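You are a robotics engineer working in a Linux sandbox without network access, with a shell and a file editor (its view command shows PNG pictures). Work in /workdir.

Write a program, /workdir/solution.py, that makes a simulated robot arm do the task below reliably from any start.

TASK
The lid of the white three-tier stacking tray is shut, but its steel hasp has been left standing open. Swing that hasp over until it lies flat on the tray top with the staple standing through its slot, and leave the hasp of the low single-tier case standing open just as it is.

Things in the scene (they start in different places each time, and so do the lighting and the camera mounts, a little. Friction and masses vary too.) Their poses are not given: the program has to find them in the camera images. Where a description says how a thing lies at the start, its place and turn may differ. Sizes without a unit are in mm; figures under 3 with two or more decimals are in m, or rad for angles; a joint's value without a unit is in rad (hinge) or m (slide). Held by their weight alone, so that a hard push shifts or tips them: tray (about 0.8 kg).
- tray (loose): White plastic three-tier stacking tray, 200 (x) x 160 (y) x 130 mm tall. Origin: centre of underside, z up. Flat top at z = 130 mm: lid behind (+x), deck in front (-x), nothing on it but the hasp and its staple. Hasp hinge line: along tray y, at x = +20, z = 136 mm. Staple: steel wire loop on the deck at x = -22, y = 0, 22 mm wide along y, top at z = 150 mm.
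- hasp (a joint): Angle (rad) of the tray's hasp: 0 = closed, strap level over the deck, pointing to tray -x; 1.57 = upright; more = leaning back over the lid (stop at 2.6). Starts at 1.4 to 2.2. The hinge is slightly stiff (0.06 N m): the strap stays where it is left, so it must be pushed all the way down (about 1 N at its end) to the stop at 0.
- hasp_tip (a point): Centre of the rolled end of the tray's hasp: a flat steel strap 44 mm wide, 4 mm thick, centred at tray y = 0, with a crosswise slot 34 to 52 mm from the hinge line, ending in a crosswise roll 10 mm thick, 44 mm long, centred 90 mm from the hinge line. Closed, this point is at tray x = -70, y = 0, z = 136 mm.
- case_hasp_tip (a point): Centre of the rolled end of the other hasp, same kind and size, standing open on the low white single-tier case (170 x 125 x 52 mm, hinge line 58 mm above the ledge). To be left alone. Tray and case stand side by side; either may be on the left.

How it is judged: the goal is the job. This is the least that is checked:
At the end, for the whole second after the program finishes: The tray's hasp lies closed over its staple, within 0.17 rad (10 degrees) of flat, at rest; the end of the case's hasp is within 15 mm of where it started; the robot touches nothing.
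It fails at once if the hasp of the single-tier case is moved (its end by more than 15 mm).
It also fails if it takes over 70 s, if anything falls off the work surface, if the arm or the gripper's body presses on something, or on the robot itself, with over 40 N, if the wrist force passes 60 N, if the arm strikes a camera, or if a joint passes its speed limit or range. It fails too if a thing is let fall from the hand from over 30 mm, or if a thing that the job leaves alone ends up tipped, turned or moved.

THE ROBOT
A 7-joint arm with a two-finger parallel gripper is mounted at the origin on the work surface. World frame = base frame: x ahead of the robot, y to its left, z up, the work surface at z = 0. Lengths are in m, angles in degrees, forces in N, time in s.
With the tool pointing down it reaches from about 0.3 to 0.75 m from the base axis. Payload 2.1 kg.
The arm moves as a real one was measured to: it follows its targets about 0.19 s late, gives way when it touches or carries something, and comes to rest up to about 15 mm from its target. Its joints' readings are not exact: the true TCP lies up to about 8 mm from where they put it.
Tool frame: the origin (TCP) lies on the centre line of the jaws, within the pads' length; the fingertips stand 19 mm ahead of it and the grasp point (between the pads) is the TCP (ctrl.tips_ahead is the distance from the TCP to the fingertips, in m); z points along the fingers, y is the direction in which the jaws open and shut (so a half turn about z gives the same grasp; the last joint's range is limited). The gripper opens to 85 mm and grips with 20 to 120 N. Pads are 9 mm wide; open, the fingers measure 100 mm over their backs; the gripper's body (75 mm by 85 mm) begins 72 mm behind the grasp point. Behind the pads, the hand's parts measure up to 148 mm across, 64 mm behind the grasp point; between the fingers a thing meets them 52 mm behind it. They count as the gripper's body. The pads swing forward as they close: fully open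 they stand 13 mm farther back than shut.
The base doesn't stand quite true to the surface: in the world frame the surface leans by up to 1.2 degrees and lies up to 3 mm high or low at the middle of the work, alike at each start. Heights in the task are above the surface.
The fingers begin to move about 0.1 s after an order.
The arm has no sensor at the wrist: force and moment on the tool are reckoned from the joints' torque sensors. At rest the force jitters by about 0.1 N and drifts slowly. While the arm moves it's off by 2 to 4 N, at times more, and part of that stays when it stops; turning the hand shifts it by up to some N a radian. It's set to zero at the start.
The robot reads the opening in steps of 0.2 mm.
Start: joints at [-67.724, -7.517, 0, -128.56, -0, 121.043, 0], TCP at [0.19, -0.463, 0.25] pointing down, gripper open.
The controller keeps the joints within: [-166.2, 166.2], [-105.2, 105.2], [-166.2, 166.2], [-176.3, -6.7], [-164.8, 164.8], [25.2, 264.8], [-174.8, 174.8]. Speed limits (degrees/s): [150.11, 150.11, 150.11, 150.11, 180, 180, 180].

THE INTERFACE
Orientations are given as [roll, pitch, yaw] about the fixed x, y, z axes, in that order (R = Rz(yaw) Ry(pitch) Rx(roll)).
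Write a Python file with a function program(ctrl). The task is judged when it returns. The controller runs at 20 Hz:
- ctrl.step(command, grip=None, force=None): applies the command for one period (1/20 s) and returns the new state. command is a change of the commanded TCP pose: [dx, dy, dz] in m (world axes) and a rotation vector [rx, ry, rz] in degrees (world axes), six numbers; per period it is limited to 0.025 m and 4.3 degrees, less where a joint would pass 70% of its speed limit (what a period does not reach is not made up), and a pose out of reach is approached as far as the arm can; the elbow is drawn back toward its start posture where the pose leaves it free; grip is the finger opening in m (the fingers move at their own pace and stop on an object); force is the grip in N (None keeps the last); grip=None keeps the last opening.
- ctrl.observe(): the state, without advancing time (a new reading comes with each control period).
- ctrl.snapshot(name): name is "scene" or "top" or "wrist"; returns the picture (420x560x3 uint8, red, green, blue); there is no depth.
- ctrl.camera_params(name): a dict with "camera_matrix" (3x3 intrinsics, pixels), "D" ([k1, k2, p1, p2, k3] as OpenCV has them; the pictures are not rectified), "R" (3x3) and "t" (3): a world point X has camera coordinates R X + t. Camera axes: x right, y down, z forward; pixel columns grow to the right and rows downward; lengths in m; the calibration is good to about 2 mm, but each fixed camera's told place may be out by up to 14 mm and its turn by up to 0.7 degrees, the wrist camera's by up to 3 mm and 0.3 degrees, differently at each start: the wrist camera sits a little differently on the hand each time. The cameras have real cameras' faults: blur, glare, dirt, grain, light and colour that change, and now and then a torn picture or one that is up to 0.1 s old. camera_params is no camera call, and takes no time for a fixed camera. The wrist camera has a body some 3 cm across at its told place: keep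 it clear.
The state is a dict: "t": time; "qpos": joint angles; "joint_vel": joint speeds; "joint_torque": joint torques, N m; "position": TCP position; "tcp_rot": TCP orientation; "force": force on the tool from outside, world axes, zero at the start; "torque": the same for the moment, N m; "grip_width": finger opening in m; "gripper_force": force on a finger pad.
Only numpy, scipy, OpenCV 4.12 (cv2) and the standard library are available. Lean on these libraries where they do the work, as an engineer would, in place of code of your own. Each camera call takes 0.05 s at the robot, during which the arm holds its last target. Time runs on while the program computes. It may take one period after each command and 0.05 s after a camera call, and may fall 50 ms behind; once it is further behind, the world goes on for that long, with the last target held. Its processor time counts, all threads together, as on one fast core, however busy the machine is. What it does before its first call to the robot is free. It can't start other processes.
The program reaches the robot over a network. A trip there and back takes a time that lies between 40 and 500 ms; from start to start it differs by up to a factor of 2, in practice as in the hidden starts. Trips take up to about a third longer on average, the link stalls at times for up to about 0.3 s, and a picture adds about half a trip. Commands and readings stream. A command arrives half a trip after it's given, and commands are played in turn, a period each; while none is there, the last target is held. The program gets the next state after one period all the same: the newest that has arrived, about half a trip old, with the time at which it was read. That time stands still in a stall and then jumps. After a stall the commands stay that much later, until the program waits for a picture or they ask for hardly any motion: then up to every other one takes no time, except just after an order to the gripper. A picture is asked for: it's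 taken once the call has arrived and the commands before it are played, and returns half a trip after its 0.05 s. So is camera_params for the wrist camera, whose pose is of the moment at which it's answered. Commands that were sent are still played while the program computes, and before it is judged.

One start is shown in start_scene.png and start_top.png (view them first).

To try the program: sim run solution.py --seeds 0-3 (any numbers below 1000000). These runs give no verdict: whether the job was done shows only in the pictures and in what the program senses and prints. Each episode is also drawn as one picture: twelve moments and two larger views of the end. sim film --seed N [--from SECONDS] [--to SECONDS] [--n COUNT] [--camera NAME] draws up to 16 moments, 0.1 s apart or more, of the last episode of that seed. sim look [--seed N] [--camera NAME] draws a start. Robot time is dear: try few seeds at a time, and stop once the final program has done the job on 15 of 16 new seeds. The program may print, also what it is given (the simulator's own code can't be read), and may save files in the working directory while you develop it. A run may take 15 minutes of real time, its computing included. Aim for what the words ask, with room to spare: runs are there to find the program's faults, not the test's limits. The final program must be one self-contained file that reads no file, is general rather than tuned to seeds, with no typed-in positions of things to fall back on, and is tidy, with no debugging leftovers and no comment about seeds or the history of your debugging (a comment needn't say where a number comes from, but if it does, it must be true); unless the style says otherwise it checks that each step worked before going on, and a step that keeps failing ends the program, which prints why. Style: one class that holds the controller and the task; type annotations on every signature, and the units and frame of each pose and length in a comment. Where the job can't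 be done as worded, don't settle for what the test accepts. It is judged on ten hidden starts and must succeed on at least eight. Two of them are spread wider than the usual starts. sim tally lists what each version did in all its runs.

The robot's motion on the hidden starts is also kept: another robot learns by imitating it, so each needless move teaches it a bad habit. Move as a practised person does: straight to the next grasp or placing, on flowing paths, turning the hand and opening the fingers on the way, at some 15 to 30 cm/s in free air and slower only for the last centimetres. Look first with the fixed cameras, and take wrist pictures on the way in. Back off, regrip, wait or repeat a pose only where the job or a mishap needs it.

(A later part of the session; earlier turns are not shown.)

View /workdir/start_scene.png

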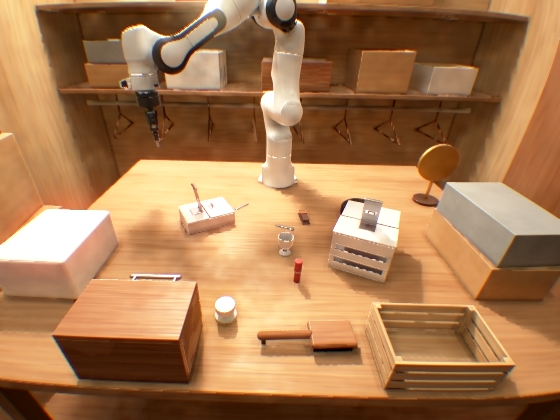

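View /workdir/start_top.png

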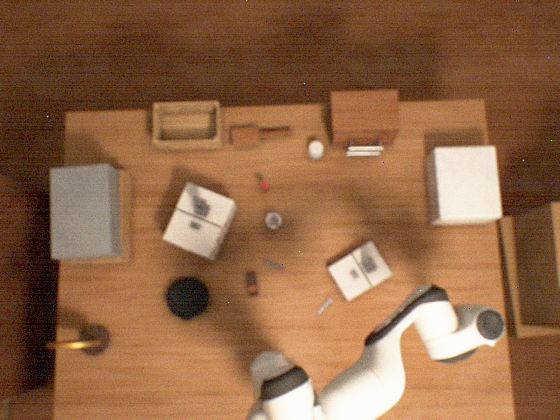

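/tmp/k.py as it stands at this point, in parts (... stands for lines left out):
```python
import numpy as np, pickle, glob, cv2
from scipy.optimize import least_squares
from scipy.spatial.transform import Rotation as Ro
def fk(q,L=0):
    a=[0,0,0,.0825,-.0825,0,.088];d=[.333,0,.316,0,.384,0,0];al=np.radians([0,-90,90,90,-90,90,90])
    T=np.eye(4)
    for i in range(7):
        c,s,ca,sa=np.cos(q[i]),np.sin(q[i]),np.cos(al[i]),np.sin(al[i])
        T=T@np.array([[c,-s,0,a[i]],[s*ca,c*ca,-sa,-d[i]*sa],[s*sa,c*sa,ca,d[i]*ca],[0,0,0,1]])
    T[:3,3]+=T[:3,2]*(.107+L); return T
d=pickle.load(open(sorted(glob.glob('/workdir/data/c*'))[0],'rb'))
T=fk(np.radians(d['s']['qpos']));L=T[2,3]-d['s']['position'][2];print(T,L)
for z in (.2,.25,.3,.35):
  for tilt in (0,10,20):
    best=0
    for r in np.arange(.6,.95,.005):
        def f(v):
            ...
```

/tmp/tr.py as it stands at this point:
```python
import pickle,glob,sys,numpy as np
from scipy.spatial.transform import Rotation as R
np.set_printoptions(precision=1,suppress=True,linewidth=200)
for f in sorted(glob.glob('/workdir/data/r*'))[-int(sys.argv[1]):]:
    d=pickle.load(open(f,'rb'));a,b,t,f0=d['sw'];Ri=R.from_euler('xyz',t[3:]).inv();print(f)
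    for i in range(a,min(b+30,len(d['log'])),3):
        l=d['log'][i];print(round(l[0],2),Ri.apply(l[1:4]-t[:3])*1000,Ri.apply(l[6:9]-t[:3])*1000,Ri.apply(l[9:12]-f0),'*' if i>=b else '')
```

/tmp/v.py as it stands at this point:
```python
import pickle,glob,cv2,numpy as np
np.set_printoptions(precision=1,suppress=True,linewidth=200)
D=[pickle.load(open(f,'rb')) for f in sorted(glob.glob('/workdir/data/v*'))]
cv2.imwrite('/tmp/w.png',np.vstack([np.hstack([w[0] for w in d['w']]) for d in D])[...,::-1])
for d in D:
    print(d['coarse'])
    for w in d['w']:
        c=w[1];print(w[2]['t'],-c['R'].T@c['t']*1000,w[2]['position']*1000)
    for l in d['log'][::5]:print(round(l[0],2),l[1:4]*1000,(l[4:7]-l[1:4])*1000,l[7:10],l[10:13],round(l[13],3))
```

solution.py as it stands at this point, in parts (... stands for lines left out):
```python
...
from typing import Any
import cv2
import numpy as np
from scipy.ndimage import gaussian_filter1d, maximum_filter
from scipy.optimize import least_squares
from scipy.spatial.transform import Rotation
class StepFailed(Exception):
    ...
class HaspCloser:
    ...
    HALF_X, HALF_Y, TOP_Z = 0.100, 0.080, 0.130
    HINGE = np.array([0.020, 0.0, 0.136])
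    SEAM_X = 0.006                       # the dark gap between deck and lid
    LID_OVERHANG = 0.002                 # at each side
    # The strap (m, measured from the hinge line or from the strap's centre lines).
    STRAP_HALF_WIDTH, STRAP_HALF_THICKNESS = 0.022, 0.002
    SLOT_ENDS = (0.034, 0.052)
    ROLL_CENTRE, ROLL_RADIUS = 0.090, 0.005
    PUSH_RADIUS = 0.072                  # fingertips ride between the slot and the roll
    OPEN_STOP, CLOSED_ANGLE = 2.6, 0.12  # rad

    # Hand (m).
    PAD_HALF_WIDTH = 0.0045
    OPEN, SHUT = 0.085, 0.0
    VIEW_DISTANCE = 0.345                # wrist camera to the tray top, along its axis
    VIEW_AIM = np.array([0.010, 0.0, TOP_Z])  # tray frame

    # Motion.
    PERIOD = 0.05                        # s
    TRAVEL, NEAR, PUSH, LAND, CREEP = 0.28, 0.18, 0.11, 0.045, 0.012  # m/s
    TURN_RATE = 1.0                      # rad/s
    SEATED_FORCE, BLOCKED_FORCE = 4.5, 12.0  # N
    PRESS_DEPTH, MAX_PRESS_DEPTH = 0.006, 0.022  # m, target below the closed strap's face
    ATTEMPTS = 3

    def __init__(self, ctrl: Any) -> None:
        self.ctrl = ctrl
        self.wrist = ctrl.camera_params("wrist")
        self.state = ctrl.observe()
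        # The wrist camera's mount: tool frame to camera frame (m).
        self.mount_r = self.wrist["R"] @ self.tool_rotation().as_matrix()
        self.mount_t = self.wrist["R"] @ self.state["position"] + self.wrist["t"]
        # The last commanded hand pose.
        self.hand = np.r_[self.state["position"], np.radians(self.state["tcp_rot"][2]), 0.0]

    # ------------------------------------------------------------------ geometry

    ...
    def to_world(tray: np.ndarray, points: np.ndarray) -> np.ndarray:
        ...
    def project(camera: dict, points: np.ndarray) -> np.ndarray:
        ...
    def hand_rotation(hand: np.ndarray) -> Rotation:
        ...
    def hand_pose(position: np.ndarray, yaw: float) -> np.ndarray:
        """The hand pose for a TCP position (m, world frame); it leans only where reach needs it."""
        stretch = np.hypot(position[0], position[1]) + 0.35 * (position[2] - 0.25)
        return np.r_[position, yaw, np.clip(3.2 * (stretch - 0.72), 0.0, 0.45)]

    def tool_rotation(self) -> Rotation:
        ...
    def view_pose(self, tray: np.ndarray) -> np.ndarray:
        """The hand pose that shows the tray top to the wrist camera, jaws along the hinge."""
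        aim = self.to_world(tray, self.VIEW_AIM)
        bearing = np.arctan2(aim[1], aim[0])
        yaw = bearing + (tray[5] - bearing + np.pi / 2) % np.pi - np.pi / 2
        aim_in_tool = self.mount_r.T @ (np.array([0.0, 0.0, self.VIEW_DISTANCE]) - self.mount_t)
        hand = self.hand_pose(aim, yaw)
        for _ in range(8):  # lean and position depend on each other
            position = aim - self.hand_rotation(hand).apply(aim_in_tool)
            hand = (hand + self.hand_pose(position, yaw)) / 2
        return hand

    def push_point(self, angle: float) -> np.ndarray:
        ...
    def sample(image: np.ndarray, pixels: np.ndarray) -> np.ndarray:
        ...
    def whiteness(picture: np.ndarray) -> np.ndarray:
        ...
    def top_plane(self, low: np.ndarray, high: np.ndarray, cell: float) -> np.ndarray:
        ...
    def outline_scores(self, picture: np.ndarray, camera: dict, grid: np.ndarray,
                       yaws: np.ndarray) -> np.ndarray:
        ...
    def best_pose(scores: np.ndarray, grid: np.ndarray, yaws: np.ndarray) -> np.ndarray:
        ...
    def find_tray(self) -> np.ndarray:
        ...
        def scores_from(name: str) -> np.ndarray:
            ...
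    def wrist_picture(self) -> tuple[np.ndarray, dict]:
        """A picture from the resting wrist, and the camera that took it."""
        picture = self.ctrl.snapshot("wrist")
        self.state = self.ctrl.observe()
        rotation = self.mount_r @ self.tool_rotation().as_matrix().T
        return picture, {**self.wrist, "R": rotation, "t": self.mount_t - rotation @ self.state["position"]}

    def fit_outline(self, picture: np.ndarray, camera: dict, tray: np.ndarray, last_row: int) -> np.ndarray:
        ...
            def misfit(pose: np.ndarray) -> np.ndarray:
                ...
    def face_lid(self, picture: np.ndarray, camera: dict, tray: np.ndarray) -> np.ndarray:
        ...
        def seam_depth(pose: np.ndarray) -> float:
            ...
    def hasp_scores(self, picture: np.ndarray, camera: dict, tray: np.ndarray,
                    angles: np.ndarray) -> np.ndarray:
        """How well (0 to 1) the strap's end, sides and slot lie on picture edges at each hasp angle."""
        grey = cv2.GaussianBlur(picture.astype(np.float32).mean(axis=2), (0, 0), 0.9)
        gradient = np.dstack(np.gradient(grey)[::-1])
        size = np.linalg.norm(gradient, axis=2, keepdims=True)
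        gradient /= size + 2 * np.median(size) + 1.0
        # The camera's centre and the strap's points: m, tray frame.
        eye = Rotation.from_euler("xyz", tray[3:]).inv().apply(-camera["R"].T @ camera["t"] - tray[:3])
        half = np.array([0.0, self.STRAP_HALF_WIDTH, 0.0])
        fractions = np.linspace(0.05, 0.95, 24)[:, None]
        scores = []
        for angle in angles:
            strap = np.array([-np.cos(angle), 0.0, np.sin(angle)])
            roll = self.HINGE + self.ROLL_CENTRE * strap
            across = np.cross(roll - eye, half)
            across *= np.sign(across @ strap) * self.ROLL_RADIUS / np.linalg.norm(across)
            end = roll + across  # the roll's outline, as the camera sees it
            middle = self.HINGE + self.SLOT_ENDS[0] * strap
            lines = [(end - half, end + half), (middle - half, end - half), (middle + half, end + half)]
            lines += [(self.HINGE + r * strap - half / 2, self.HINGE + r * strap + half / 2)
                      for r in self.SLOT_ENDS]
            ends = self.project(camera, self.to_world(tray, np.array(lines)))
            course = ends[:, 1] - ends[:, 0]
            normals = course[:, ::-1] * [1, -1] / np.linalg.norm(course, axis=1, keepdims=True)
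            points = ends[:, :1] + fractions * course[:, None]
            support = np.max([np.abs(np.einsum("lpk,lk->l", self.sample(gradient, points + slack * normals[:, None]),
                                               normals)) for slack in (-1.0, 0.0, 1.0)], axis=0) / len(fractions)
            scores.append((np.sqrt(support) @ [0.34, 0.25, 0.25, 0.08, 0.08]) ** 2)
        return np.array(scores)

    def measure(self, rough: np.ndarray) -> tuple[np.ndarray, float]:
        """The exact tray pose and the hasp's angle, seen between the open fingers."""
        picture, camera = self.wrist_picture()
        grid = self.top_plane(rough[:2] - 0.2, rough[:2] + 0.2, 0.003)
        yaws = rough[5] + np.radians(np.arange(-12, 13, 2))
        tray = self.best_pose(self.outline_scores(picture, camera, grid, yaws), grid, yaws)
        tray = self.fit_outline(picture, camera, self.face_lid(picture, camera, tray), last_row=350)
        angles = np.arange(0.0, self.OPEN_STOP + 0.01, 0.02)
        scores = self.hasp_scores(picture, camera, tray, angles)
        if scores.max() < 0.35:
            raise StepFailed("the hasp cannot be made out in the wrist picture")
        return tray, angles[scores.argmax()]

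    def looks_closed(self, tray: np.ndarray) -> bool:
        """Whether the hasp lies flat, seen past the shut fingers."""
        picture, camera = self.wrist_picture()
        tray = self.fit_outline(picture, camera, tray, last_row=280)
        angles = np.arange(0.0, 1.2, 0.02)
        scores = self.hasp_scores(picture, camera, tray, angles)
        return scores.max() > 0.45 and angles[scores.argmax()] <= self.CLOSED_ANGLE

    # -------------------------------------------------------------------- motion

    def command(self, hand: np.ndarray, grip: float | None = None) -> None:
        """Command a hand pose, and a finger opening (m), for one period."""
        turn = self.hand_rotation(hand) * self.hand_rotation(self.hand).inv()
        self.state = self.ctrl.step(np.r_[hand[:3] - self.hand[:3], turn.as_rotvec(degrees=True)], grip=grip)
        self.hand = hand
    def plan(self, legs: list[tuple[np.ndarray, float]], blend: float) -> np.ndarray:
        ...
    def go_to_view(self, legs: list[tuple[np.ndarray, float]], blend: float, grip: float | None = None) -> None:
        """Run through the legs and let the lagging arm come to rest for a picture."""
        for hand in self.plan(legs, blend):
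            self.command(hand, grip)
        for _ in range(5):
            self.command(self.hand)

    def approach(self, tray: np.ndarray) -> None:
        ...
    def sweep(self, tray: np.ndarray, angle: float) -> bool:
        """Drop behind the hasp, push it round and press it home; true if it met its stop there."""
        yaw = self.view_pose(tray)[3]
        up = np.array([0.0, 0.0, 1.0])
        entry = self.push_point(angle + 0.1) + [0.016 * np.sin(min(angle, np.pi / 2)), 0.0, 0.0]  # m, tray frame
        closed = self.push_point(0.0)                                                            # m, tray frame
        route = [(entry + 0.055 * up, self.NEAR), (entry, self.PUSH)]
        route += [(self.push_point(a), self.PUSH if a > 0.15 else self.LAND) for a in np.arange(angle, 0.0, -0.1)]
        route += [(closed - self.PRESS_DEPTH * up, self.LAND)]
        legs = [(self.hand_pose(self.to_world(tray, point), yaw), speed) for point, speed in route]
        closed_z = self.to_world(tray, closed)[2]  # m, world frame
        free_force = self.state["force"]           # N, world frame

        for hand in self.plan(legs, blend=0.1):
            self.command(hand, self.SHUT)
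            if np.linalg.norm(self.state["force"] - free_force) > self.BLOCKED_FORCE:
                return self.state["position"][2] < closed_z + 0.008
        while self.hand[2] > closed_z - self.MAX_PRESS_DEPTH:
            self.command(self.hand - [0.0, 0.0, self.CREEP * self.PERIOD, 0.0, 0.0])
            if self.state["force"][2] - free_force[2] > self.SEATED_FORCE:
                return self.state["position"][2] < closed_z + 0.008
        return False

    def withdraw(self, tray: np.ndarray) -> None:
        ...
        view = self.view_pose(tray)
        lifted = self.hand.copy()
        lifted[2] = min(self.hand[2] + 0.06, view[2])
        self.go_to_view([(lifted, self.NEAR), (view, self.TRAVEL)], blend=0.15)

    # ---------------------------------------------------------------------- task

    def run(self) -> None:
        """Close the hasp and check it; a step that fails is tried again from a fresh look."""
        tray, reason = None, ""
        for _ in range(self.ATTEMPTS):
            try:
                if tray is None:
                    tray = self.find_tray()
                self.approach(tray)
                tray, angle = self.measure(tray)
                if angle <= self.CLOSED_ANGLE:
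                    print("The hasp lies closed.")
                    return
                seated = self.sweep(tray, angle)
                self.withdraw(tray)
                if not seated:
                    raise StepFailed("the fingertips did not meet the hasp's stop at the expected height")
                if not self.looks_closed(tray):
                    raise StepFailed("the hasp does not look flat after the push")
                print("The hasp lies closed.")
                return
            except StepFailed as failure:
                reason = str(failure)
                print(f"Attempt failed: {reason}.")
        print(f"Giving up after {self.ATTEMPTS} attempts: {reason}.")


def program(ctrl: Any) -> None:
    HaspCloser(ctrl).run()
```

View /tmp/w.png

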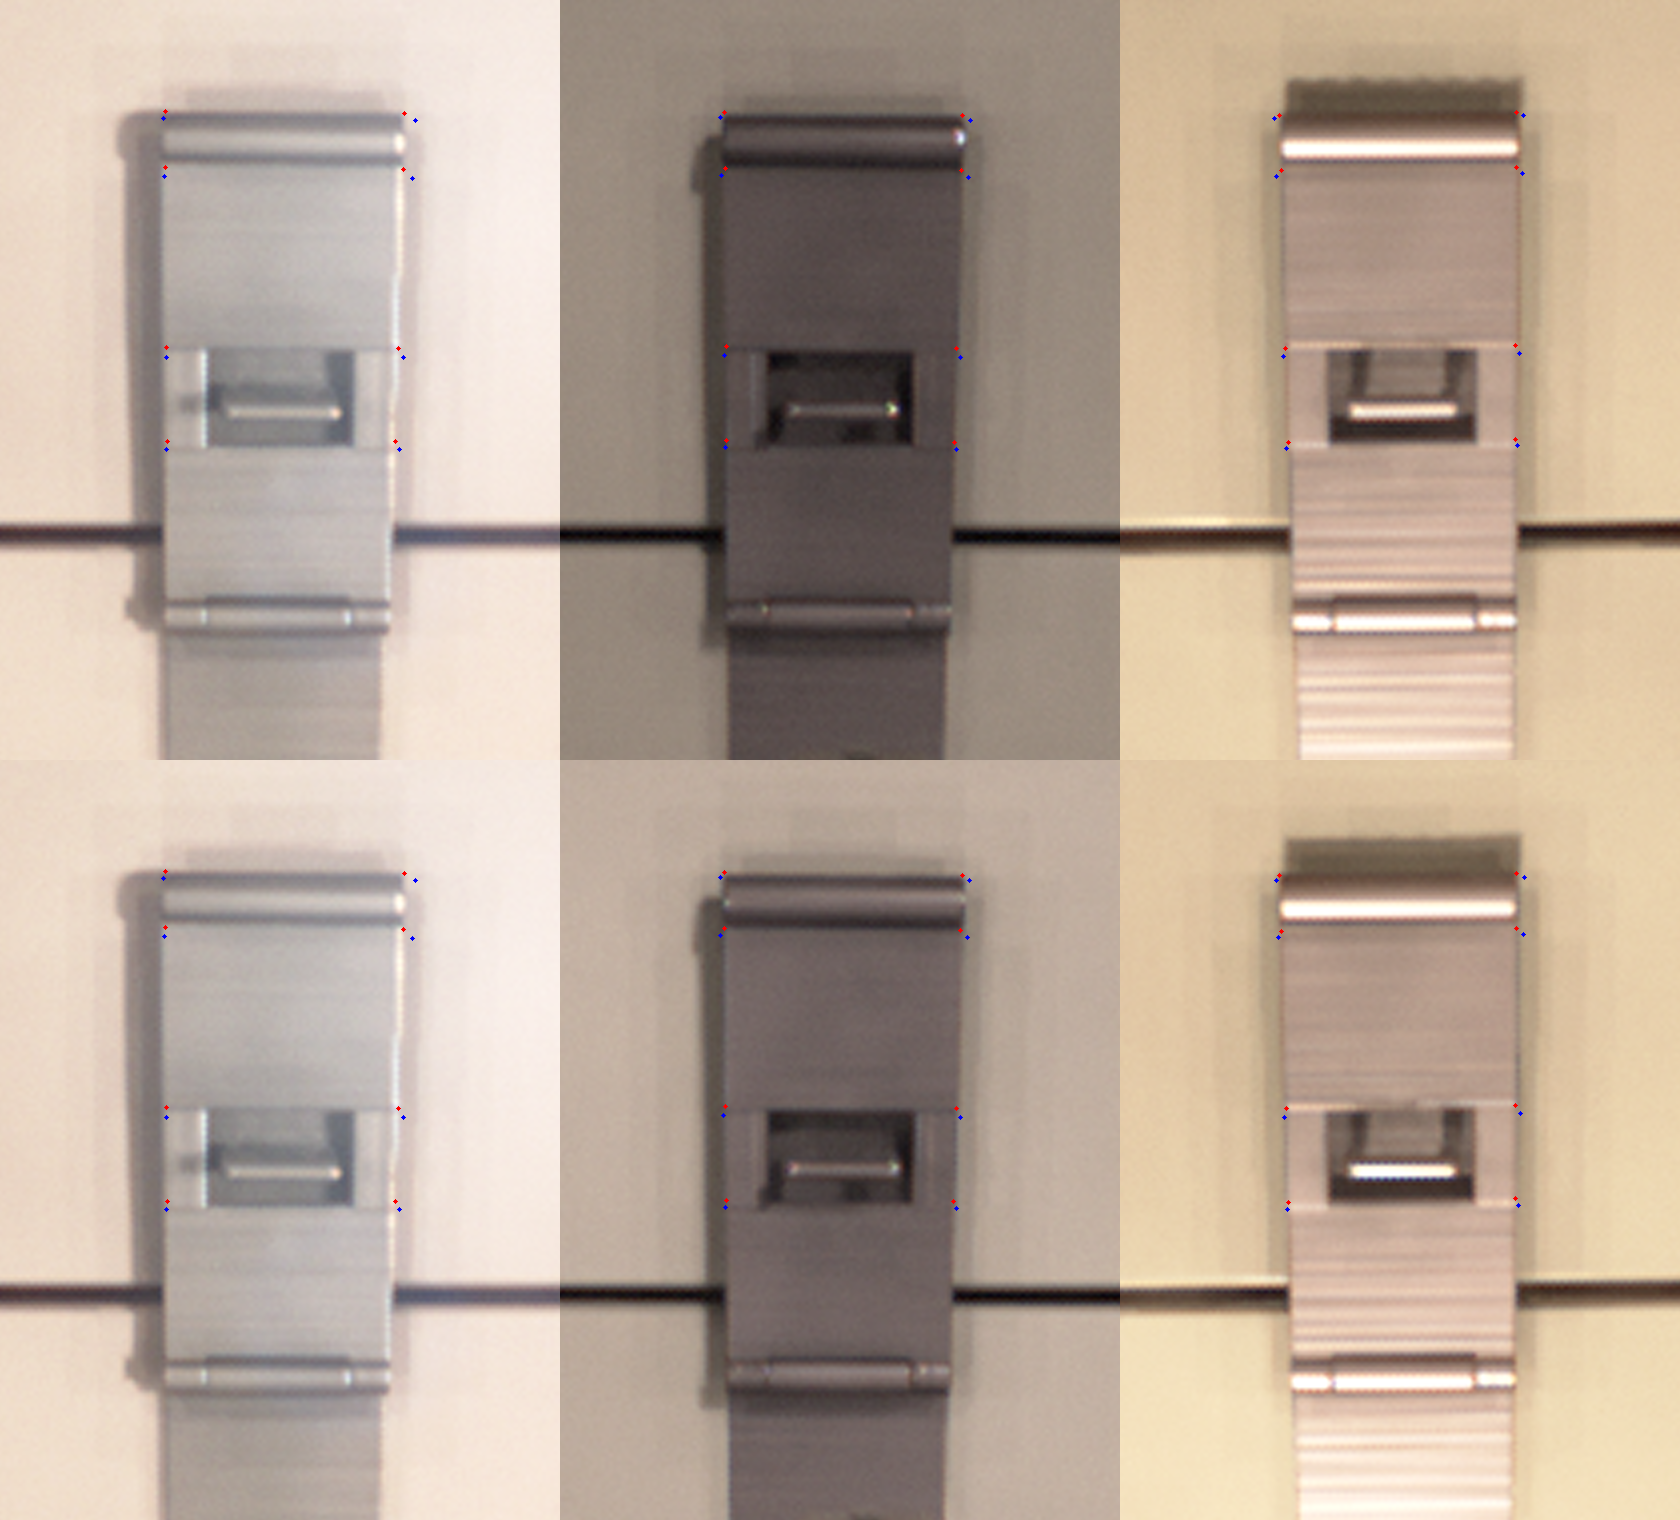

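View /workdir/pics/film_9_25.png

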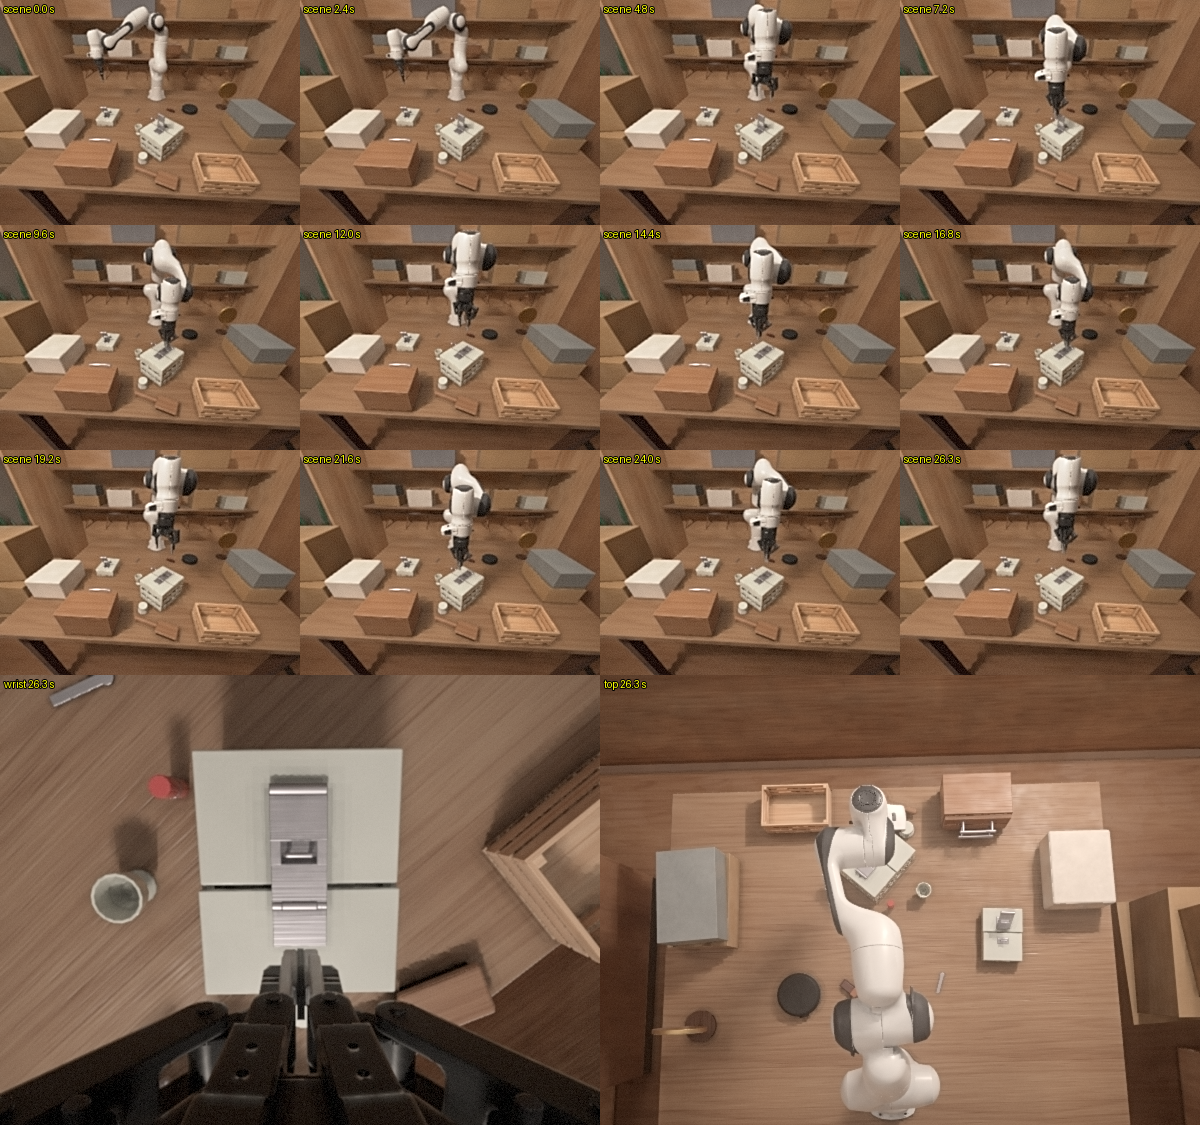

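```bash
cd /workdir; python3 - <<'E'
s=open('solution.py').read()
def rep(a,b):
    global s
    assert s.count(a)>=1,a
    s=s.replace(a,b)
rep("PUSH_RADIUS = 0.072","PUSH_RADIUS = 0.074")
rep("    OPEN_STOP, CLOSED_ANGLE = 2.6, 0.12  # rad\n","    OPEN_STOP = 2.6                      # rad\n")
rep("    ATTEMPTS = 3","    FLAT_TOLERANCE = 0.007               # m, fingertips above the closed strap's face\n    ATTEMPTS = 4")
rep("closed_z + 0.008","closed_z + self.FLAT_TOLERANCE")
rep("for _ in range(5):\n            self.command","for _ in range(7):\n            self.command")
a=s.index("    def measure(");b=s.index("    # -------------------------------------------------------------------- motion")
s=s[:a]+'''    def spot_tray(self, picture: np.ndarray, camera: dict, rough: np.ndarray) -> np.ndarray:
        """A level tray pose, lid side included, searched for near a rough one in a wrist picture."""
        grid = self.top_plane(rough[:2] - 0.2, rough[:2] + 0.2, 0.003)
        yaws = rough[5] + np.radians(np.arange(-12, 13, 2))
        scores = self.outline_scores(picture, camera, grid, yaws)
        if scores.max() < 0.3:
            raise StepFailed("the wrist camera does not show the tray")
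        return self.face_lid(picture, camera, self.best_pose(scores, grid, yaws))

    def hasp_angle(self, picture: np.ndarray, camera: dict, tray: np.ndarray) -> float:
        """The hasp's angle; in doubt the larger one, which still puts the fingers behind it."""
        angles = np.arange(0.0, self.OPEN_STOP + 0.01, 0.02)
        scores = self.hasp_scores(picture, camera, tray, angles)
        if scores.max() < 0.3:
            raise StepFailed("the hasp cannot be made out in the wrist picture")
        return angles[scores > 0.9 * scores.max()].max()

    def strap_is_down(self, picture: np.ndarray, camera: dict, tray: np.ndarray) -> bool:
        """Whether the strap lies over the staple. Seen from above this is good to about 0.3 rad."""
        angles = np.arange(0.0, 1.0, 0.02)
        scores = self.hasp_scores(picture, camera, tray, angles)
        return scores[angles < 0.3].max() > max(0.35, 0.85 * scores.max())

'''+s[b:]
a=s.index("    def run(");b=s.index("def program(")
s=s[:a]+'''    def run(self) -> None:
        """Close the hasp and check it; a step that fails is tried again from a fresh look.

        The height at which the fingertips meet the stop shows that the strap is flat, and the
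        last picture shows that it was the strap they pressed on.
        """
        tray, seated, reason = None, False, ""
        for _ in range(self.ATTEMPTS):
            try:
                if tray is None:
                    tray = self.find_tray()
                self.approach(tray)
                view = self.wrist_picture()
                tray = self.spot_tray(*view, tray)
                tray = self.fit_outline(*view, tray, self.LAST_ROW_OPEN)
                if not (seated and self.strap_is_down(*view, tray)):
                    seated = self.sweep(tray, self.hasp_angle(*view, tray))
                    self.withdraw(tray)
                    if not seated:
                        raise StepFailed("the fingertips did not meet the hasp's stop at the expected height")
                    view = self.wrist_picture()
                    tray = self.fit_outline(*view, tray, self.LAST_ROW_SHUT)
                    if not self.strap_is_down(*view, tray):
                        raise StepFailed("the strap does not lie over the staple after the push")
                print("The hasp lies closed over its staple.")
                return
            except StepFailed as failure:
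                reason = str(failure)
                print(f"Attempt failed: {reason}.")
        print(f"Giving up after {self.ATTEMPTS} attempts: {reason}.")


'''+s[b:]
rep("# tray frame\n\n    # Motion","# tray frame\n    LAST_ROW_OPEN, LAST_ROW_SHUT = 350, 280   # pixels: the hand fills the wrist picture below\n\n    # Motion")
open('solution.py','w').write(s)
E
cat > /tmp/o6.py <<'E'
import sys,pickle,glob,numpy as np,cv2
sys.path.insert(0,'/workdir')
from solution import *
np.set_printoptions(precision=3,suppress=True)
for f in sorted(glob.glob('/workdir/data/c*')):
  d=pickle.load(open(f,'rb'))
  for mode in ('plain','hidden'):
    class C:
        def snapshot(s,n):
            im=d[n][0].copy();calls.append(n)
            if n=='top' and mode=='hidden':
                p=HaspCloser.project(d['top_p'],HaspCloser.to_world(t,np.array([-.1,0,.13]))).astype(int);cv2.circle(im,tuple(p),30,(170,120,80),-1);im=cv2.GaussianBlur(im,(0,0),1.5)
            return im
        def camera_params(s,n):return d[n+'_p']
    calls=[];h=HaspCloser.__new__(HaspCloser);h.ctrl=C();t=h.find_tray();print(mode,t,calls)
E
python3 /tmp/o6.py
cat solution.py dbg_tail.py > dbg.py; sim run dbg.py --seeds 32,33,28,37,11
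```

```text
plain [ 0.628  0.224  0.     0.     0.    -0.908] ['top']
hidden [ 0.632  0.212  0.     0.     0.    -0.838] ['top', 'top', 'scene']
plain [ 0.572 -0.156  0.     0.     0.     0.908] ['top']
hidden [ 0.576 -0.152  0.     0.     0.     0.977] ['top', 'top', 'scene']
seed 32: ran (13.27 s, 0.49 s of it while the program computed)
  peaks (forces smoothed over 0.04 s; joint_speed as a share of its limit): {'wrist_N': 7.42, 'joint_speed': 0.27}
  printed:
     pic t=5.2 rest err [ 2.4  0.8 -1.5] jv 1.5 lean 0.0
     tray [ 625.4 -217.5    7.2] [ -1.6  -2.1 -27.9] angle 1.70 score 0.62 next 0.57@1.20
     seated True off mm [ 7.2 -0.3  0.4] F [0.5 0.6 5.4]
     pic t=11.8 rest err [ 1.6 -2.7 -1.8] jv 0.5 lean 0.0
     tray [ 625.1 -217.7    6.7] [ -2.1  -2.2 -27.9] angle 0.28 score 0.72 next 0.67@0.50
    The hasp lies closed over its staple.
seed 33: ran (13.36 s, 0.5 s of it while the program computed)
  peaks (forces smoothed over 0.04 s; joint_speed as a share of its limit): {'wrist_N': 8.61, 'joint_speed': 0.26}
  printed:
     pic t=5.2 rest err [ 3.   1.7 -1.5] jv 1.0 lean 0.0
     tray [ 592.  -248.7    5.3] [ -2.4  -1.3 -11.5] angle 1.76 score 0.76 next 0.54@1.38
     seated True off mm [ 7.  -1.9  1.7] F [0.  0.2 5. ]
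     pic t=11.8 rest err [ 1.5 -3.  -1.8] jv 0.5 lean 0.0
     tray [ 592.  -249.9    5.6] [ -3.2  -1.1 -11.6] angle 0.20 score 0.77 next 0.69@0.48
    The hasp lies closed over its staple.
seed 28: ran (14.18 s, 0.48 s of it while the program computed)
  peaks (forces smoothed over 0.04 s; joint_speed as a share of its limit): {'wrist_N': 10.58, 'joint_speed': 0.19}
  printed:
     pic t=6.1 rest err [ 2.3  0.3 -2.7] jv 2.1 lean 0.0
     tray [571.6 227.4  -2.8] [  0.8  -1.8 -63.9] angle 1.98 score 0.84 next 0.52@2.18
     seated True off mm [5.2 1.2 4.6] F [-3.8 -0.8  7.3]
     pic t=12.7 rest err [ 5.1 -1.4 -1.5] jv 0.2 lean 0.0
     tray [568.9 226.7  -2.6] [ -0.1  -2.1 -63.9] angle 0.46 score 0.60 next 0.58@0.22
    The hasp lies closed over its staple.
seed 37: ran (12.6 s, 0.53 s of it while the program computed)
  peaks (forces smoothed over 0.04 s; joint_speed as a share of its limit): {'wrist_N': 9.18, 'joint_speed': 0.22}
  printed:
     pic t=4.9 rest err [ 7.2 -8.4 -1.1] jv 0.4 lean 0.0
     tray [ 320.9 -313.9    2. ] [-1.9 -0.   3. ] angle 1.42 score 0.79 next 0.31@1.94
     seated True off mm [7.  2.8 1.7] F [-2.4  3.3 10.3]
     pic t=11.0 rest err [ 1.1 -4.5 -1.2] jv 0.2 lean 0.0
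     tray [ 319.8 -315.8    1.7] [-2.4  0.2  3. ] angle 0.00 score 0.75 next 0.60@0.24
    The hasp lies closed over its staple.
seed 11: ran (14.0 s, 0.49 s of it while the program computed)
  peaks (forces smoothed over 0.04 s; joint_speed as a share of its limit): {'wrist_N': 8.67, 'joint_speed': 0.21}
  printed:
     pic t=6.2 rest err [ 0.8 -0.8 -2. ] jv 5.7 lean 0.0
     tray [357.1 335.5  -3.6] [ -0.3  -1.7 -31.9] angle 1.88 score 0.69 next 0.54@1.18
     seated True off mm [1.9 1.2 1.9] F [-0.9  0.1  8.7]
     pic t=12.5 rest err [ 2.2  5.  -2.1] jv 0.1 lean 0.0
     tray [358.9 335.7  -4.4] [ -0.4  -1.9 -31.9] angle 0.16 score 0.65 next 0.58@0.44
    The hasp lies closed over its staple.
seed 11 drawn, picture: /workdir/pics/film_14_11.png
seed 28 drawn, picture: /workdir/pics/film_14_28.png
seed 32 drawn, picture: /workdir/pics/film_14_32.png
seed 33 drawn, picture: /workdir/pics/film_14_33.png
seed 37 drawn, picture: /workdir/pics/film_14_37.png
5 run
```

```bash
cd /workdir; cat > /tmp/ev.py <<'E'
import sys,pickle,glob,numpy as np,cv2
sys.path.insert(0,'/workdir')
from solution import *
h=HaspCloser.__new__(HaspCloser);A=np.arange(0,2.61,.02);L=[];M=[]
for f in sorted(glob.glob('/workdir/data/r*'))[-int(sys.argv[1]):]:
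    d=pickle.load(open(f,'rb'))
    v=d['pics'][0];t=h.fit_outline(*v,h.spot_tray(*v,d['rough']),350);s=h.hasp_scores(*v,t,A);a=A[s.argmax()];o=s*(abs(A-a)>.25)
    w=d['pics'][-1];t2=h.fit_outline(*w,t,280);c=h.hasp_scores(*w,t2,A[:50])
    print('open %.2f use %.2f score %.2f next %.2f@%.2f down? %.2f | closed best %.2f@%.2f low %.2f at0 %.2f'%(a,h.hasp_angle(*v,t),s.max(),o.max(),A[o.argmax()],s[:15].max(),c.max(),A[c.argmax()],c[:15].max(),c[0]),'moved',((h.to_world(t2,h.HINGE)-h.to_world(t,h.HINGE))*1000).round(1),np.degrees(t2[5]-t[5]).round(1))
    for (im,cam),tt,aa,out in((v,t,a,L),(w,t2,0,M)):
        big=cv2.resize(im[...,::-1],None,fx=2,fy=2,interpolation=cv2.INTER_CUBIC)
        P=lambda p:(h.project(cam,h.to_world(tt,np.array(p)))*2+.5).round().astype(int)
        for r in(.034,.052,.09):
            for y in(-.022,.022):cv2.circle(big,tuple(P(h.HINGE+r*np.array([-np.cos(aa),0,np.sin(aa)])+[0,y,0])),2,(0,0,255),-1)
        c=P([.05 if aa else -.025,0,.13]);out.append(cv2.getRectSubPix(big,(230,360),(float(c[0]),float(c[1]))))
R=[]
for i in range(0,len(L),8):
    for X in(L,M):R.append(np.hstack((X[i:i+8]+[0*L[0]]*8)[:8]))
cv2.imwrite('/tmp/w.png',np.vstack(R))
E
python3 /tmp/ev.py 8; python3 - <<'E'
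s=open('solution.py').read()
def rep(a,b):
    global s
    assert s.count(a)>=1,a
    s=s.replace(a,b)
rep('''            lines = [(end - half, end + half), (middle - half, end - half), (middle + half, end + half)]
''','''            lines = [(end - half, end + half)]
            lines += [(roll - across + side, end + side) for side in (half, -half)]
            lines += [(middle + side, roll + side) for side in (half, -half)]
''')
rep("[0.34, 0.25, 0.25, 0.08, 0.08]","[0.24, 0.16, 0.16, 0.12, 0.12, 0.10, 0.10]")
rep("the strap's end, sides and slot lie on picture edges at each hasp angle","the roll, the strap's sides and its slot lie on edges at each hasp angle")
rep('''        picture = self.ctrl.snapshot("wrist")
        self.state = self.ctrl.observe()
''','''        for _ in range(3):  # after a stall of the link the arm may still be moving
            picture = self.ctrl.snapshot("wrist")
            self.state = self.ctrl.observe()
            if np.abs(self.state["joint_vel"]).max() < 7.0:  # degrees/s
                break
''')
open('solution.py','w').write(s)
E
echo; python3 /tmp/ev.py 8
```

View /tmp/w.png

```text
open 1.68 use 1.76 score 0.73 next 0.44@1.28 down? 0.16 | closed best 0.71@0.06 low 0.71 at0 0.70 moved [-1.2 -0.6 -1.5] -0.0
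open 2.14 use 2.26 score 0.66 next 0.46@1.22 down? 0.11 | closed best 0.76@0.08 low 0.76 at0 0.76 moved [-1.2 -0.4 -3.4] -0.0
open 1.54 use 1.56 score 0.87 next 0.52@1.22 down? 0.36 | closed best 0.63@0.20 low 0.63 at0 0.56 moved [-0.7  1.9 -3.2] 0.1
open 1.42 use 1.42 score 0.79 next 0.31@1.94 down? 0.09 | closed best 0.75@0.00 low 0.75 at0 0.75 moved [-0.7 -0.5 -0.5] 0.0
open 1.76 use 1.82 score 0.76 next 0.54@1.38 down? 0.14 | closed best 0.77@0.20 low 0.77 at0 0.75 moved [0.8 0.5 0.2] -0.1
open 1.70 use 1.82 score 0.62 next 0.57@1.20 down? 0.14 | closed best 0.72@0.28 low 0.72 at0 0.64 moved [ 0.1  0.8 -0.5] -0.0
open 1.98 use 2.04 score 0.84 next 0.46@2.24 down? 0.17 | closed best 0.60@0.46 low 0.58 at0 0.49 moved [-1.   0.7  0.2] -0.0
open 1.88 use 1.88 score 0.69 next 0.54@1.18 down? 0.16 | closed best 0.65@0.16 low 0.65 at0 0.64 moved [ 1.5  0.8 -0.7] 0.0

open 1.68 use 1.76 score 0.71 next 0.38@1.30 down? 0.16 | closed best 0.66@0.32 low 0.63 at0 0.58 moved [-1.2 -0.6 -1.5] -0.0
open 2.14 use 2.26 score 0.50 next 0.41@1.26 down? 0.14 | closed best 0.70@0.10 low 0.70 at0 0.69 moved [-1.2 -0.4 -3.4] -0.0
open 1.54 use 1.58 score 0.84 next 0.47@0.86 down? 0.31 | closed best 0.61@0.30 low 0.61 at0 0.50 moved [-0.7  1.9 -3.2] 0.1
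open 1.48 use 1.50 score 0.78 next 0.25@1.92 down? 0.09 | closed best 0.65@0.02 low 0.65 at0 0.65 moved [-0.7 -0.5 -0.5] 0.0
open 1.74 use 1.82 score 0.71 next 0.42@1.38 down? 0.15 | closed best 0.67@0.26 low 0.67 at0 0.62 moved [0.8 0.5 0.2] -0.1
open 1.78 use 1.80 score 0.62 next 0.52@1.22 down? 0.15 | closed best 0.71@0.28 low 0.71 at0 0.56 moved [ 0.1  0.8 -0.5] -0.0
open 1.96 use 2.00 score 0.79 next 0.37@1.70 down? 0.17 | closed best 0.58@0.22 low 0.58 at0 0.46 moved [-1.   0.7  0.2] -0.0
open 1.82 use 1.88 score 0.70 next 0.51@1.20 down? 0.16 | closed best 0.60@0.44 low 0.54 at0 0.54 moved [ 1.5  0.8 -0.7] 0.0
```

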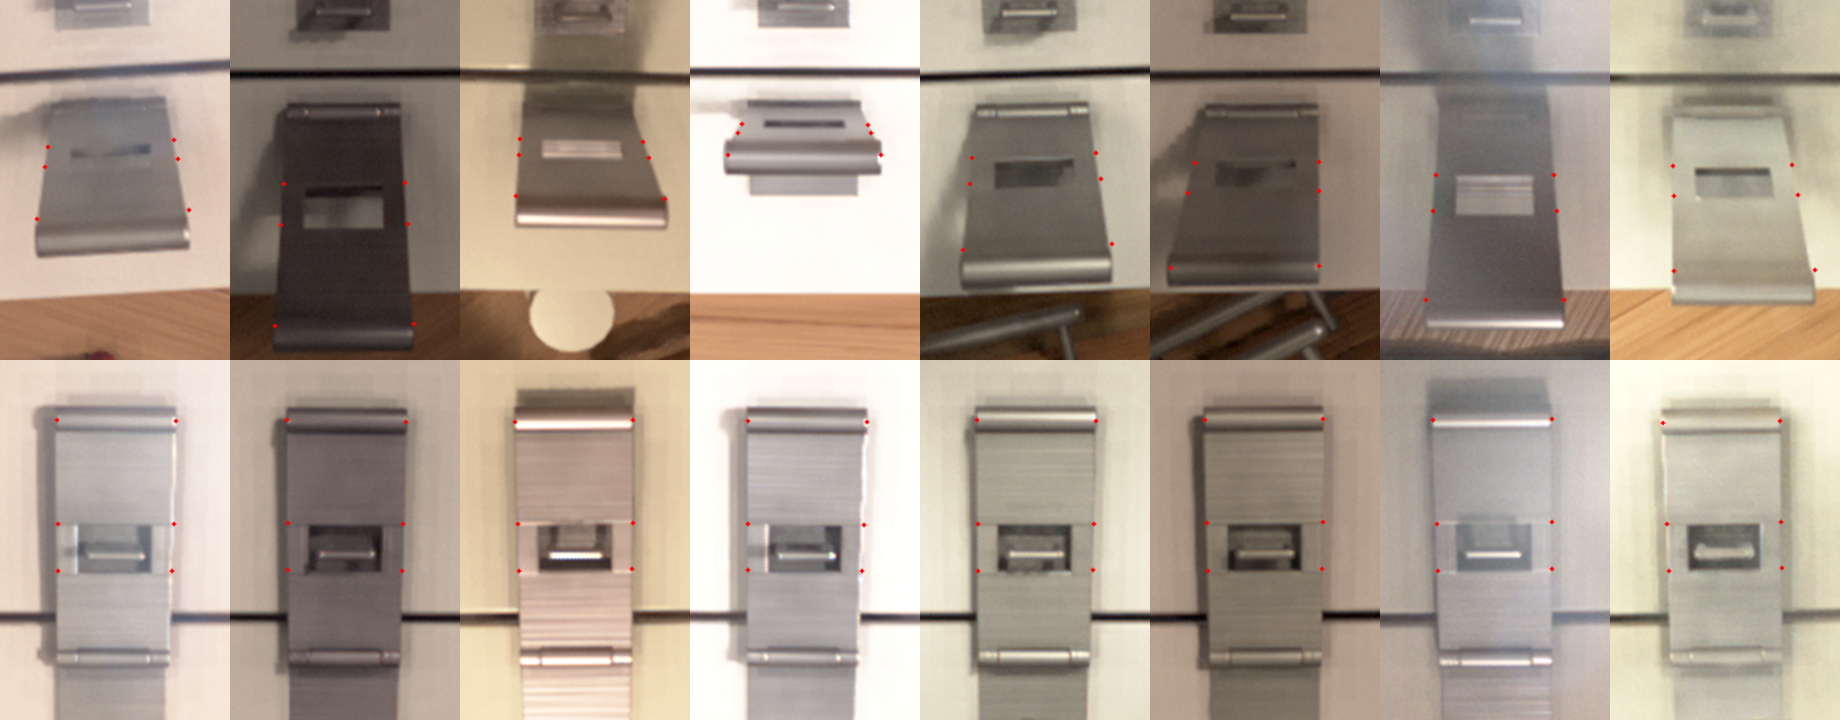

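```bash
cd /workdir; python3 - <<'E'
s=open('solution.py').read()
def rep(a,b):
    global s
    assert s.count(a)>=1,a
    s=s.replace(a,b)
rep("            end = roll + across  # the roll's outline, as the camera sees it\n","            outer, inner = roll + across, roll - across  # the roll's outline, as the camera sees it\n")
rep("lines = [(end - half, end + half)]","lines = [(edge - half, edge + half) for edge in (outer, inner)]")
rep("(roll - across + side, end + side)","(inner + side, outer + side)")
rep("[0.24, 0.16, 0.16, 0.12, 0.12, 0.10, 0.10]","[0.22, 0.10, 0.14, 0.14, 0.11, 0.11, 0.09, 0.09]")
rep("scores > 0.9 * scores.max()","scores > 0.8 * scores.max()")
rep("max(0.35, 0.85 * scores.max())","max(0.38, 0.8 * scores.max())")
open('solution.py','w').write(s)
E
python3 /tmp/ev.py 8
# offline stress: brightness, glare, blur, grain
cat > /tmp/st.py <<'E'
import sys,pickle,glob,numpy as np,cv2
sys.path.insert(0,'/workdir')
from solution import *
h=HaspCloser.__new__(HaspCloser);rg=np.random.default_rng(0)
M=dict(bright=lambda i:i*(300/np.percentile(i[100:200,220:340],70)),dark=lambda i:i*.25+rg.normal(0,3,i.shape),grain=lambda i:i+rg.normal(0,14,i.shape),blur=lambda i:cv2.GaussianBlur(i,(0,0),2.2),haze=lambda i:i*.4+150+rg.normal(0,2,i.shape))
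for n,m in M.items():
  out=[]
  for f in sorted(glob.glob('/workdir/data/r*'))[-8:]:
    d=pickle.load(open(f,'rb'));v=d['pics'][0];w=d['pics'][-1]
    t0=h.fit_outline(*v,h.spot_tray(*v,d['rough']),350);a0=h.hasp_angle(*v,t0)
    g=lambda v:(np.clip(m(v[0].astype(np.float32)),0,255).astype(np.uint8),v[1]);v=g(v);w=g(w)
    try:
        t=h.fit_outline(*v,h.spot_tray(*v,d['rough']),350);a=h.hasp_angle(*v,t)
        out.append('%.1fmm %+.2f %d'%(np.linalg.norm(h.to_world(t,h.HINGE)-h.to_world(t0,h.HINGE))*1000,a-a0,h.strap_is_down(*w,h.fit_outline(*w,t,280))))
    except StepFailed as e:out.append(str(e)[:22])
  print(n,out)
E
python3 /tmp/st.py
```

```text
open 1.76 use 1.78 score 0.67 next 0.38@1.26 down? 0.15 | closed best 0.61@0.14 low 0.61 at0 0.60 moved [-1.2 -0.6 -1.5] -0.0
open 2.14 use 2.28 score 0.48 next 0.44@1.26 down? 0.13 | closed best 0.71@0.08 low 0.71 at0 0.70 moved [-1.2 -0.4 -3.4] -0.0
open 1.58 use 1.60 score 0.78 next 0.44@0.86 down? 0.31 | closed best 0.61@0.20 low 0.61 at0 0.50 moved [-0.7  1.9 -3.2] 0.1
open 1.48 use 1.50 score 0.78 next 0.27@1.02 down? 0.08 | closed best 0.67@0.02 low 0.67 at0 0.67 moved [-0.7 -0.5 -0.5] 0.0
open 1.76 use 1.86 score 0.66 next 0.43@1.24 down? 0.13 | closed best 0.67@0.20 low 0.67 at0 0.65 moved [0.8 0.5 0.2] -0.1
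open 1.78 use 1.82 score 0.60 next 0.52@1.20 down? 0.14 | closed best 0.68@0.28 low 0.68 at0 0.59 moved [ 0.1  0.8 -0.5] -0.0
open 1.96 use 2.04 score 0.66 next 0.41@2.22 down? 0.15 | closed best 0.56@0.22 low 0.56 at0 0.46 moved [-1.   0.7  0.2] -0.0
open 1.86 use 1.90 score 0.66 next 0.50@1.20 down? 0.15 | closed best 0.57@0.02 low 0.57 at0 0.56 moved [ 1.5  0.8 -0.7] 0.0
bright ['0.4mm -0.02 1', '0.1mm +0.00 1', '0.3mm +0.00 1', '0.6mm +0.00 1', '0.1mm +0.00 1', '0.1mm +0.00 1', '0.5mm -0.02 1', '0.5mm +0.00 1']
dark ['0.1mm +0.00 1', '0.1mm +0.00 1', '0.1mm -0.02 1', '0.0mm +0.00 1', '0.0mm +0.02 1', '0.1mm +0.00 1', '0.2mm -0.02 0', '0.1mm +0.00 1']
grain ['0.1mm +0.00 1', '0.2mm +0.00 1', '0.2mm -0.02 1', '0.1mm +0.00 1', '0.2mm +0.02 1', '0.2mm +0.00 1', '0.2mm -0.04 1', '0.1mm -0.02 1']
blur ['0.1mm +0.02 1', '0.1mm +0.06 1', '0.3mm +0.00 1', '0.2mm +0.04 1', '0.1mm +0.02 1', '0.3mm +0.02 1', '0.1mm +0.12 1', '0.3mm -0.02 1']
haze ['0.1mm +0.00 1', '0.0mm +0.00 1', '0.0mm +0.00 1', '0.0mm +0.00 1', '0.0mm +0.00 1', '0.1mm +0.00 1', '0.2mm +0.00 1', '0.0mm +0.00 1']
```

```bash
cd /workdir; python3 - <<'E'
s=open('solution.py').read()
def rep(a,b):
    global s
    assert s.count(a)>=1,a
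    s=s.replace(a,b)
rep('''        bearing = np.arctan2(aim[1], aim[0])
        yaw = bearing + (tray[5] - bearing + np.pi / 2) % np.pi - np.pi / 2
''','''        yaw = self.heading + (tray[5] - self.heading + np.pi / 2) % np.pi - np.pi / 2
''')
rep('''[2]), 0.0]
''','''[2]), 0.0]
        # Of the two hand yaws that suit the tray, the one nearer to this is used (world frame).
        self.heading = 0.0
''')
rep('''                    tray = self.find_tray()
''','''                    tray = self.find_tray()
                    self.heading = tray[5]
''')
rep('''        if scores.max() < 0.3:
            raise StepFailed("the hasp cannot be made out in the wrist picture")
        return angles[scores > 0.8 * scores.max()].max()
''','''        angle = angles[scores >= 0.8 * scores.max()].max()
        return angle if scores.max() > 0.55 else max(angle, self.WIDEST_START)
''')
rep("in doubt the larger one,","in doubt a larger one,")
rep("    OPEN_STOP = 2.6                      # rad","    WIDEST_START, OPEN_STOP = 2.2, 2.6   # rad")
rep("        # The wrist camera's mount","        # The wrist camera's mount")
open('solution.py','w').write(s)
E
cat solution.py dbg_tail.py | sed 's/stretch - 0.72/stretch - 0.46/' > dbg_lean.py; sim run dbg_lean.py --seeds 5;python3 /tmp/tr.py 1 | head -32
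cat solution.py dbg_tail.py > dbg_retry.py; cat >> dbg_retry.py <<'E'
_o=Dbg.hasp_angle;_n=[]
def _f(s,*a):
    _n.append(1);return 1.2 if len(_n)==1 else _o(s,*a)
Dbg.hasp_angle=_f
E
sim run dbg_retry.py --seeds 28
```

```text
seed 5: ran (13.36 s, 0.5 s of it while the program computed)
  peaks (forces smoothed over 0.04 s; joint_speed as a share of its limit): {'wrist_N': 9.98, 'joint_speed': 0.27}
  printed:
     pic t=4.7 rest err [ 8.2 -6.4 -0.3] jv 0.5 lean 0.06
     tray [ 405.5 -273.2    3.2] [ -1.3  -1.7 -35.1] angle 2.14 score 0.49 next 0.44@1.32
     seated True off mm [4.  1.1 2.1] F [-0.8  2.4  8.1]
     pic t=11.8 rest err [ 6.2 -1.3 -1.8] jv 0.2 lean 0.08
     tray [ 404.4 -274.1    2.7] [ -1.3  -1.4 -35.1] angle 0.06 score 0.67 next 0.55@0.28
    The hasp lies closed over its staple.
seed 5 drawn, picture: /workdir/pics/film_15_5.png
1 run
/workdir/data/r1799220279424.pkl
4.8 [-22.5   6.6 308.6] [-12.1   6.2 307.9] [ 0.1  0.  -0.2] 
4.98 [-19.6   6.4 307.4] [-12.1   6.2 307.9] [ 0.1 -0.1 -0.2] 
5.12 [ -4.9   5.7 301.2] [-12.1   6.1 307.9] [-0.   0.  -0.1] 
5.28 [ 18.9   4.5 291.1] [-12.1   6.2 307.9] [ 0.   0.  -0.1] 
5.4 [ 43.8   3.3 280.6] [-12.1   6.2 307.9] [ 0.1  0.1 -0.4] 
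5.59 [ 68.6   2.1 270.1] [-12.3   6.5 307.9] [ 0.8 -0.2 -0.8] 
5.68 [ 92.6   0.9 259.4] [-12.    6.5 307.8] [ 0.4 -0.2 -1.2] 
5.88 [108.3   0.2 246.6] [  8.4   5.7 303.5] [-2.1  1.1  0.2] 
6.02 [111.8   0.  231. ] [ 26.4   5.1 294.5] [-2.7  1.2 -1.2] 
6.14 [111.8  -0.  214.7] [ 45.5   4.6 285.7] [-1.7  0.3 -1. ] 
6.27 [108.4  -0.  202.5] [ 65.6   3.6 276.9] [-2.2  1.  -2.9] 
6.45 [ 97.1  -0.  201.7] [ 92.9   2.  263.2] [-2.   1.4 -1.4] 
6.62 [ 82.8   0.  208.5] [106.2   1.2 246.2] [-1.3  0.3 -2.5] 
6.78 [ 68.5   0.  216.4] [108.8   1.1 227.3] [-1.2  0.4 -1.9] 
6.91 [ 53.1   0.  222.2] [108.    1.2 214.3] [-1.5  0.7 -2. ] 
7.08 [ 37.1  -0.  225.7] [105.2   1.5 202.3] [-1.7 -0.  -2.2] 
7.23 [ 21.1   0.  227.3] [ 98.1   2.1 198.6] [-1.2  0.4 -2. ] 
7.39 [  5.2   0.  224.9] [ 86.3   2.1 202.7] [ 0.9  0.1 -3.1] 
7.52 [ -9.9   0.  218.7] [ 74.7   1.8 209.5] [-0.6  1.2 -2.3] 
7.68 [-23.5  -0.  209.6] [ 57.3   1.5 217.6] [-0.2 -0.2 -1.8] 
7.81 [-35.1  -0.  198.1] [ 43.9   1.4 221.1] [-0.6  0.5 -2.8] 
7.93 [-44.2  -0.  184.8] [ 30.4   1.3 222.4] [-0.3  0.3 -1.5] 
8.04 [-50.   -0.  172.5] [ 19.    1.2 221.7] [ 0.3  0.5 -1.3] 
8.28 [-52.4  -0.  164.3] [  0.4   1.2 215.4] [0.4 0.3 0.6] 
8.42 [-53.3   0.  157.7] [-11.2   1.4 207.2] [1.1 1.1 0.9] 
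8.52 [-53.8   0.  152.6] [-21.9   1.5 199.5] [ 1.4  0.6 -0.2] 
8.74 [-54.    0.  151.1] [-35.8   1.6 182.1] [ 0.4  0.6 -0.3] 
8.85 [-54.    0.  149.8] [-41.3   1.5 173.6] [ 0.3 -0.1  0.2] 
9.03 [-54.1   0.1 148. ] [-47.5   1.2 164.2] [-0.4  0.5 -0.3] 
9.18 [-54.1   0.1 146.2] [-49.7   1.1 160.1] [0.4 1.4 0.9] 
9.34 [-54.2   0.1 145.8] [-50.    1.1 159.1] [-1.8  1.1  6.7] *
seed 28: ran (23.67 s, 0.64 s of it while the program computed)
  peaks (forces smoothed over 0.04 s; joint_speed as a share of its limit): {'wrist_N': 8.69, 'joint_speed': 0.19}
  printed:
     pic t=6.1 rest err [ 2.3  0.3 -2.7] jv 2.1 lean 0.0
     seated True off mm [ 2.5 -0.2 -3.2] F [-2.9 -0.5  4.7]
     pic t=12.0 rest err [ 5.1 -1.2 -1.6] jv 0.1 lean 0.0
     tray [569.  227.1  -2.6] [  0.1  -1.9 -63.8] angle 0.80 score 0.23 next 0.19@0.00
    Attempt failed: the strap does not lie over the staple after the push.
     pic t=13.9 rest err [ 6.1 -1.7 -1.8] jv 0.2 lean 0.0
    Attempt failed: the outline in the wrist picture does not fit the tray.
     pic t=15.8 rest err [ 6.5 -2.2 -4.3] jv 0.2 lean 0.0
     tray [570.6 227.9  -2.5] [  1.   -1.7 296.1] angle 0.96 score 0.25 next 0.24@0.72
     tray [570.6 227.9  -2.5] [  1.   -1.7 296.1] angle 1.96 score 0.69 next 0.38@1.58
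     seated True off mm [4.2 0.8 4.1] F [-3.8 -2.9  8.5]
     pic t=22.2 rest err [ 4.4  0.1 -1.4] jv 0.2 lean 0.0
     tray [569.1 227.4  -2.7] [ 2.000e-01 -1.800e+00  2.961e+02] angle 0.20 score 0.59 next 0.53@0.52
    The hasp lies closed over its staple.
seed 28 drawn, picture: /workdir/pics/film_16_28.png
1 run
```

```bash
cd /workdir; cat > /tmp/f.py <<'E'
import sys,pickle,glob,numpy as np,cv2
sys.path.insert(0,'/workdir')
from solution import *
np.set_printoptions(precision=3,suppress=True,linewidth=200)
h=HaspCloser.__new__(HaspCloser)
d=pickle.load(open(sorted(glob.glob('/workdir/data/r*'))[-1],'rb'));L=[]
for k in (0,2,3):
    v=d['pics'][k];t=h.spot_tray(*v,d['ev'][0][0]);print(t);im=v[0][...,::-1].copy()
    cv2.polylines(im,[h.project(v[1],h.to_world(t,np.array([[.1,.08,.13],[.1,-.08,.13],[-.1,-.08,.13],[-.1,.08,.13]]))).round().astype(int)],True,(0,200,0));L.append(im)
cv2.imwrite('/tmp/w.png',np.hstack(L))
E
python3 /tmp/f.py
```

View /tmp/w.png

```text
[ 0.567  0.231  0.     0.     0.    -1.114]
[0.57  0.225 0.    0.    0.    2.028]
[ 0.567  0.231  0.     0.     0.    -1.114]
```

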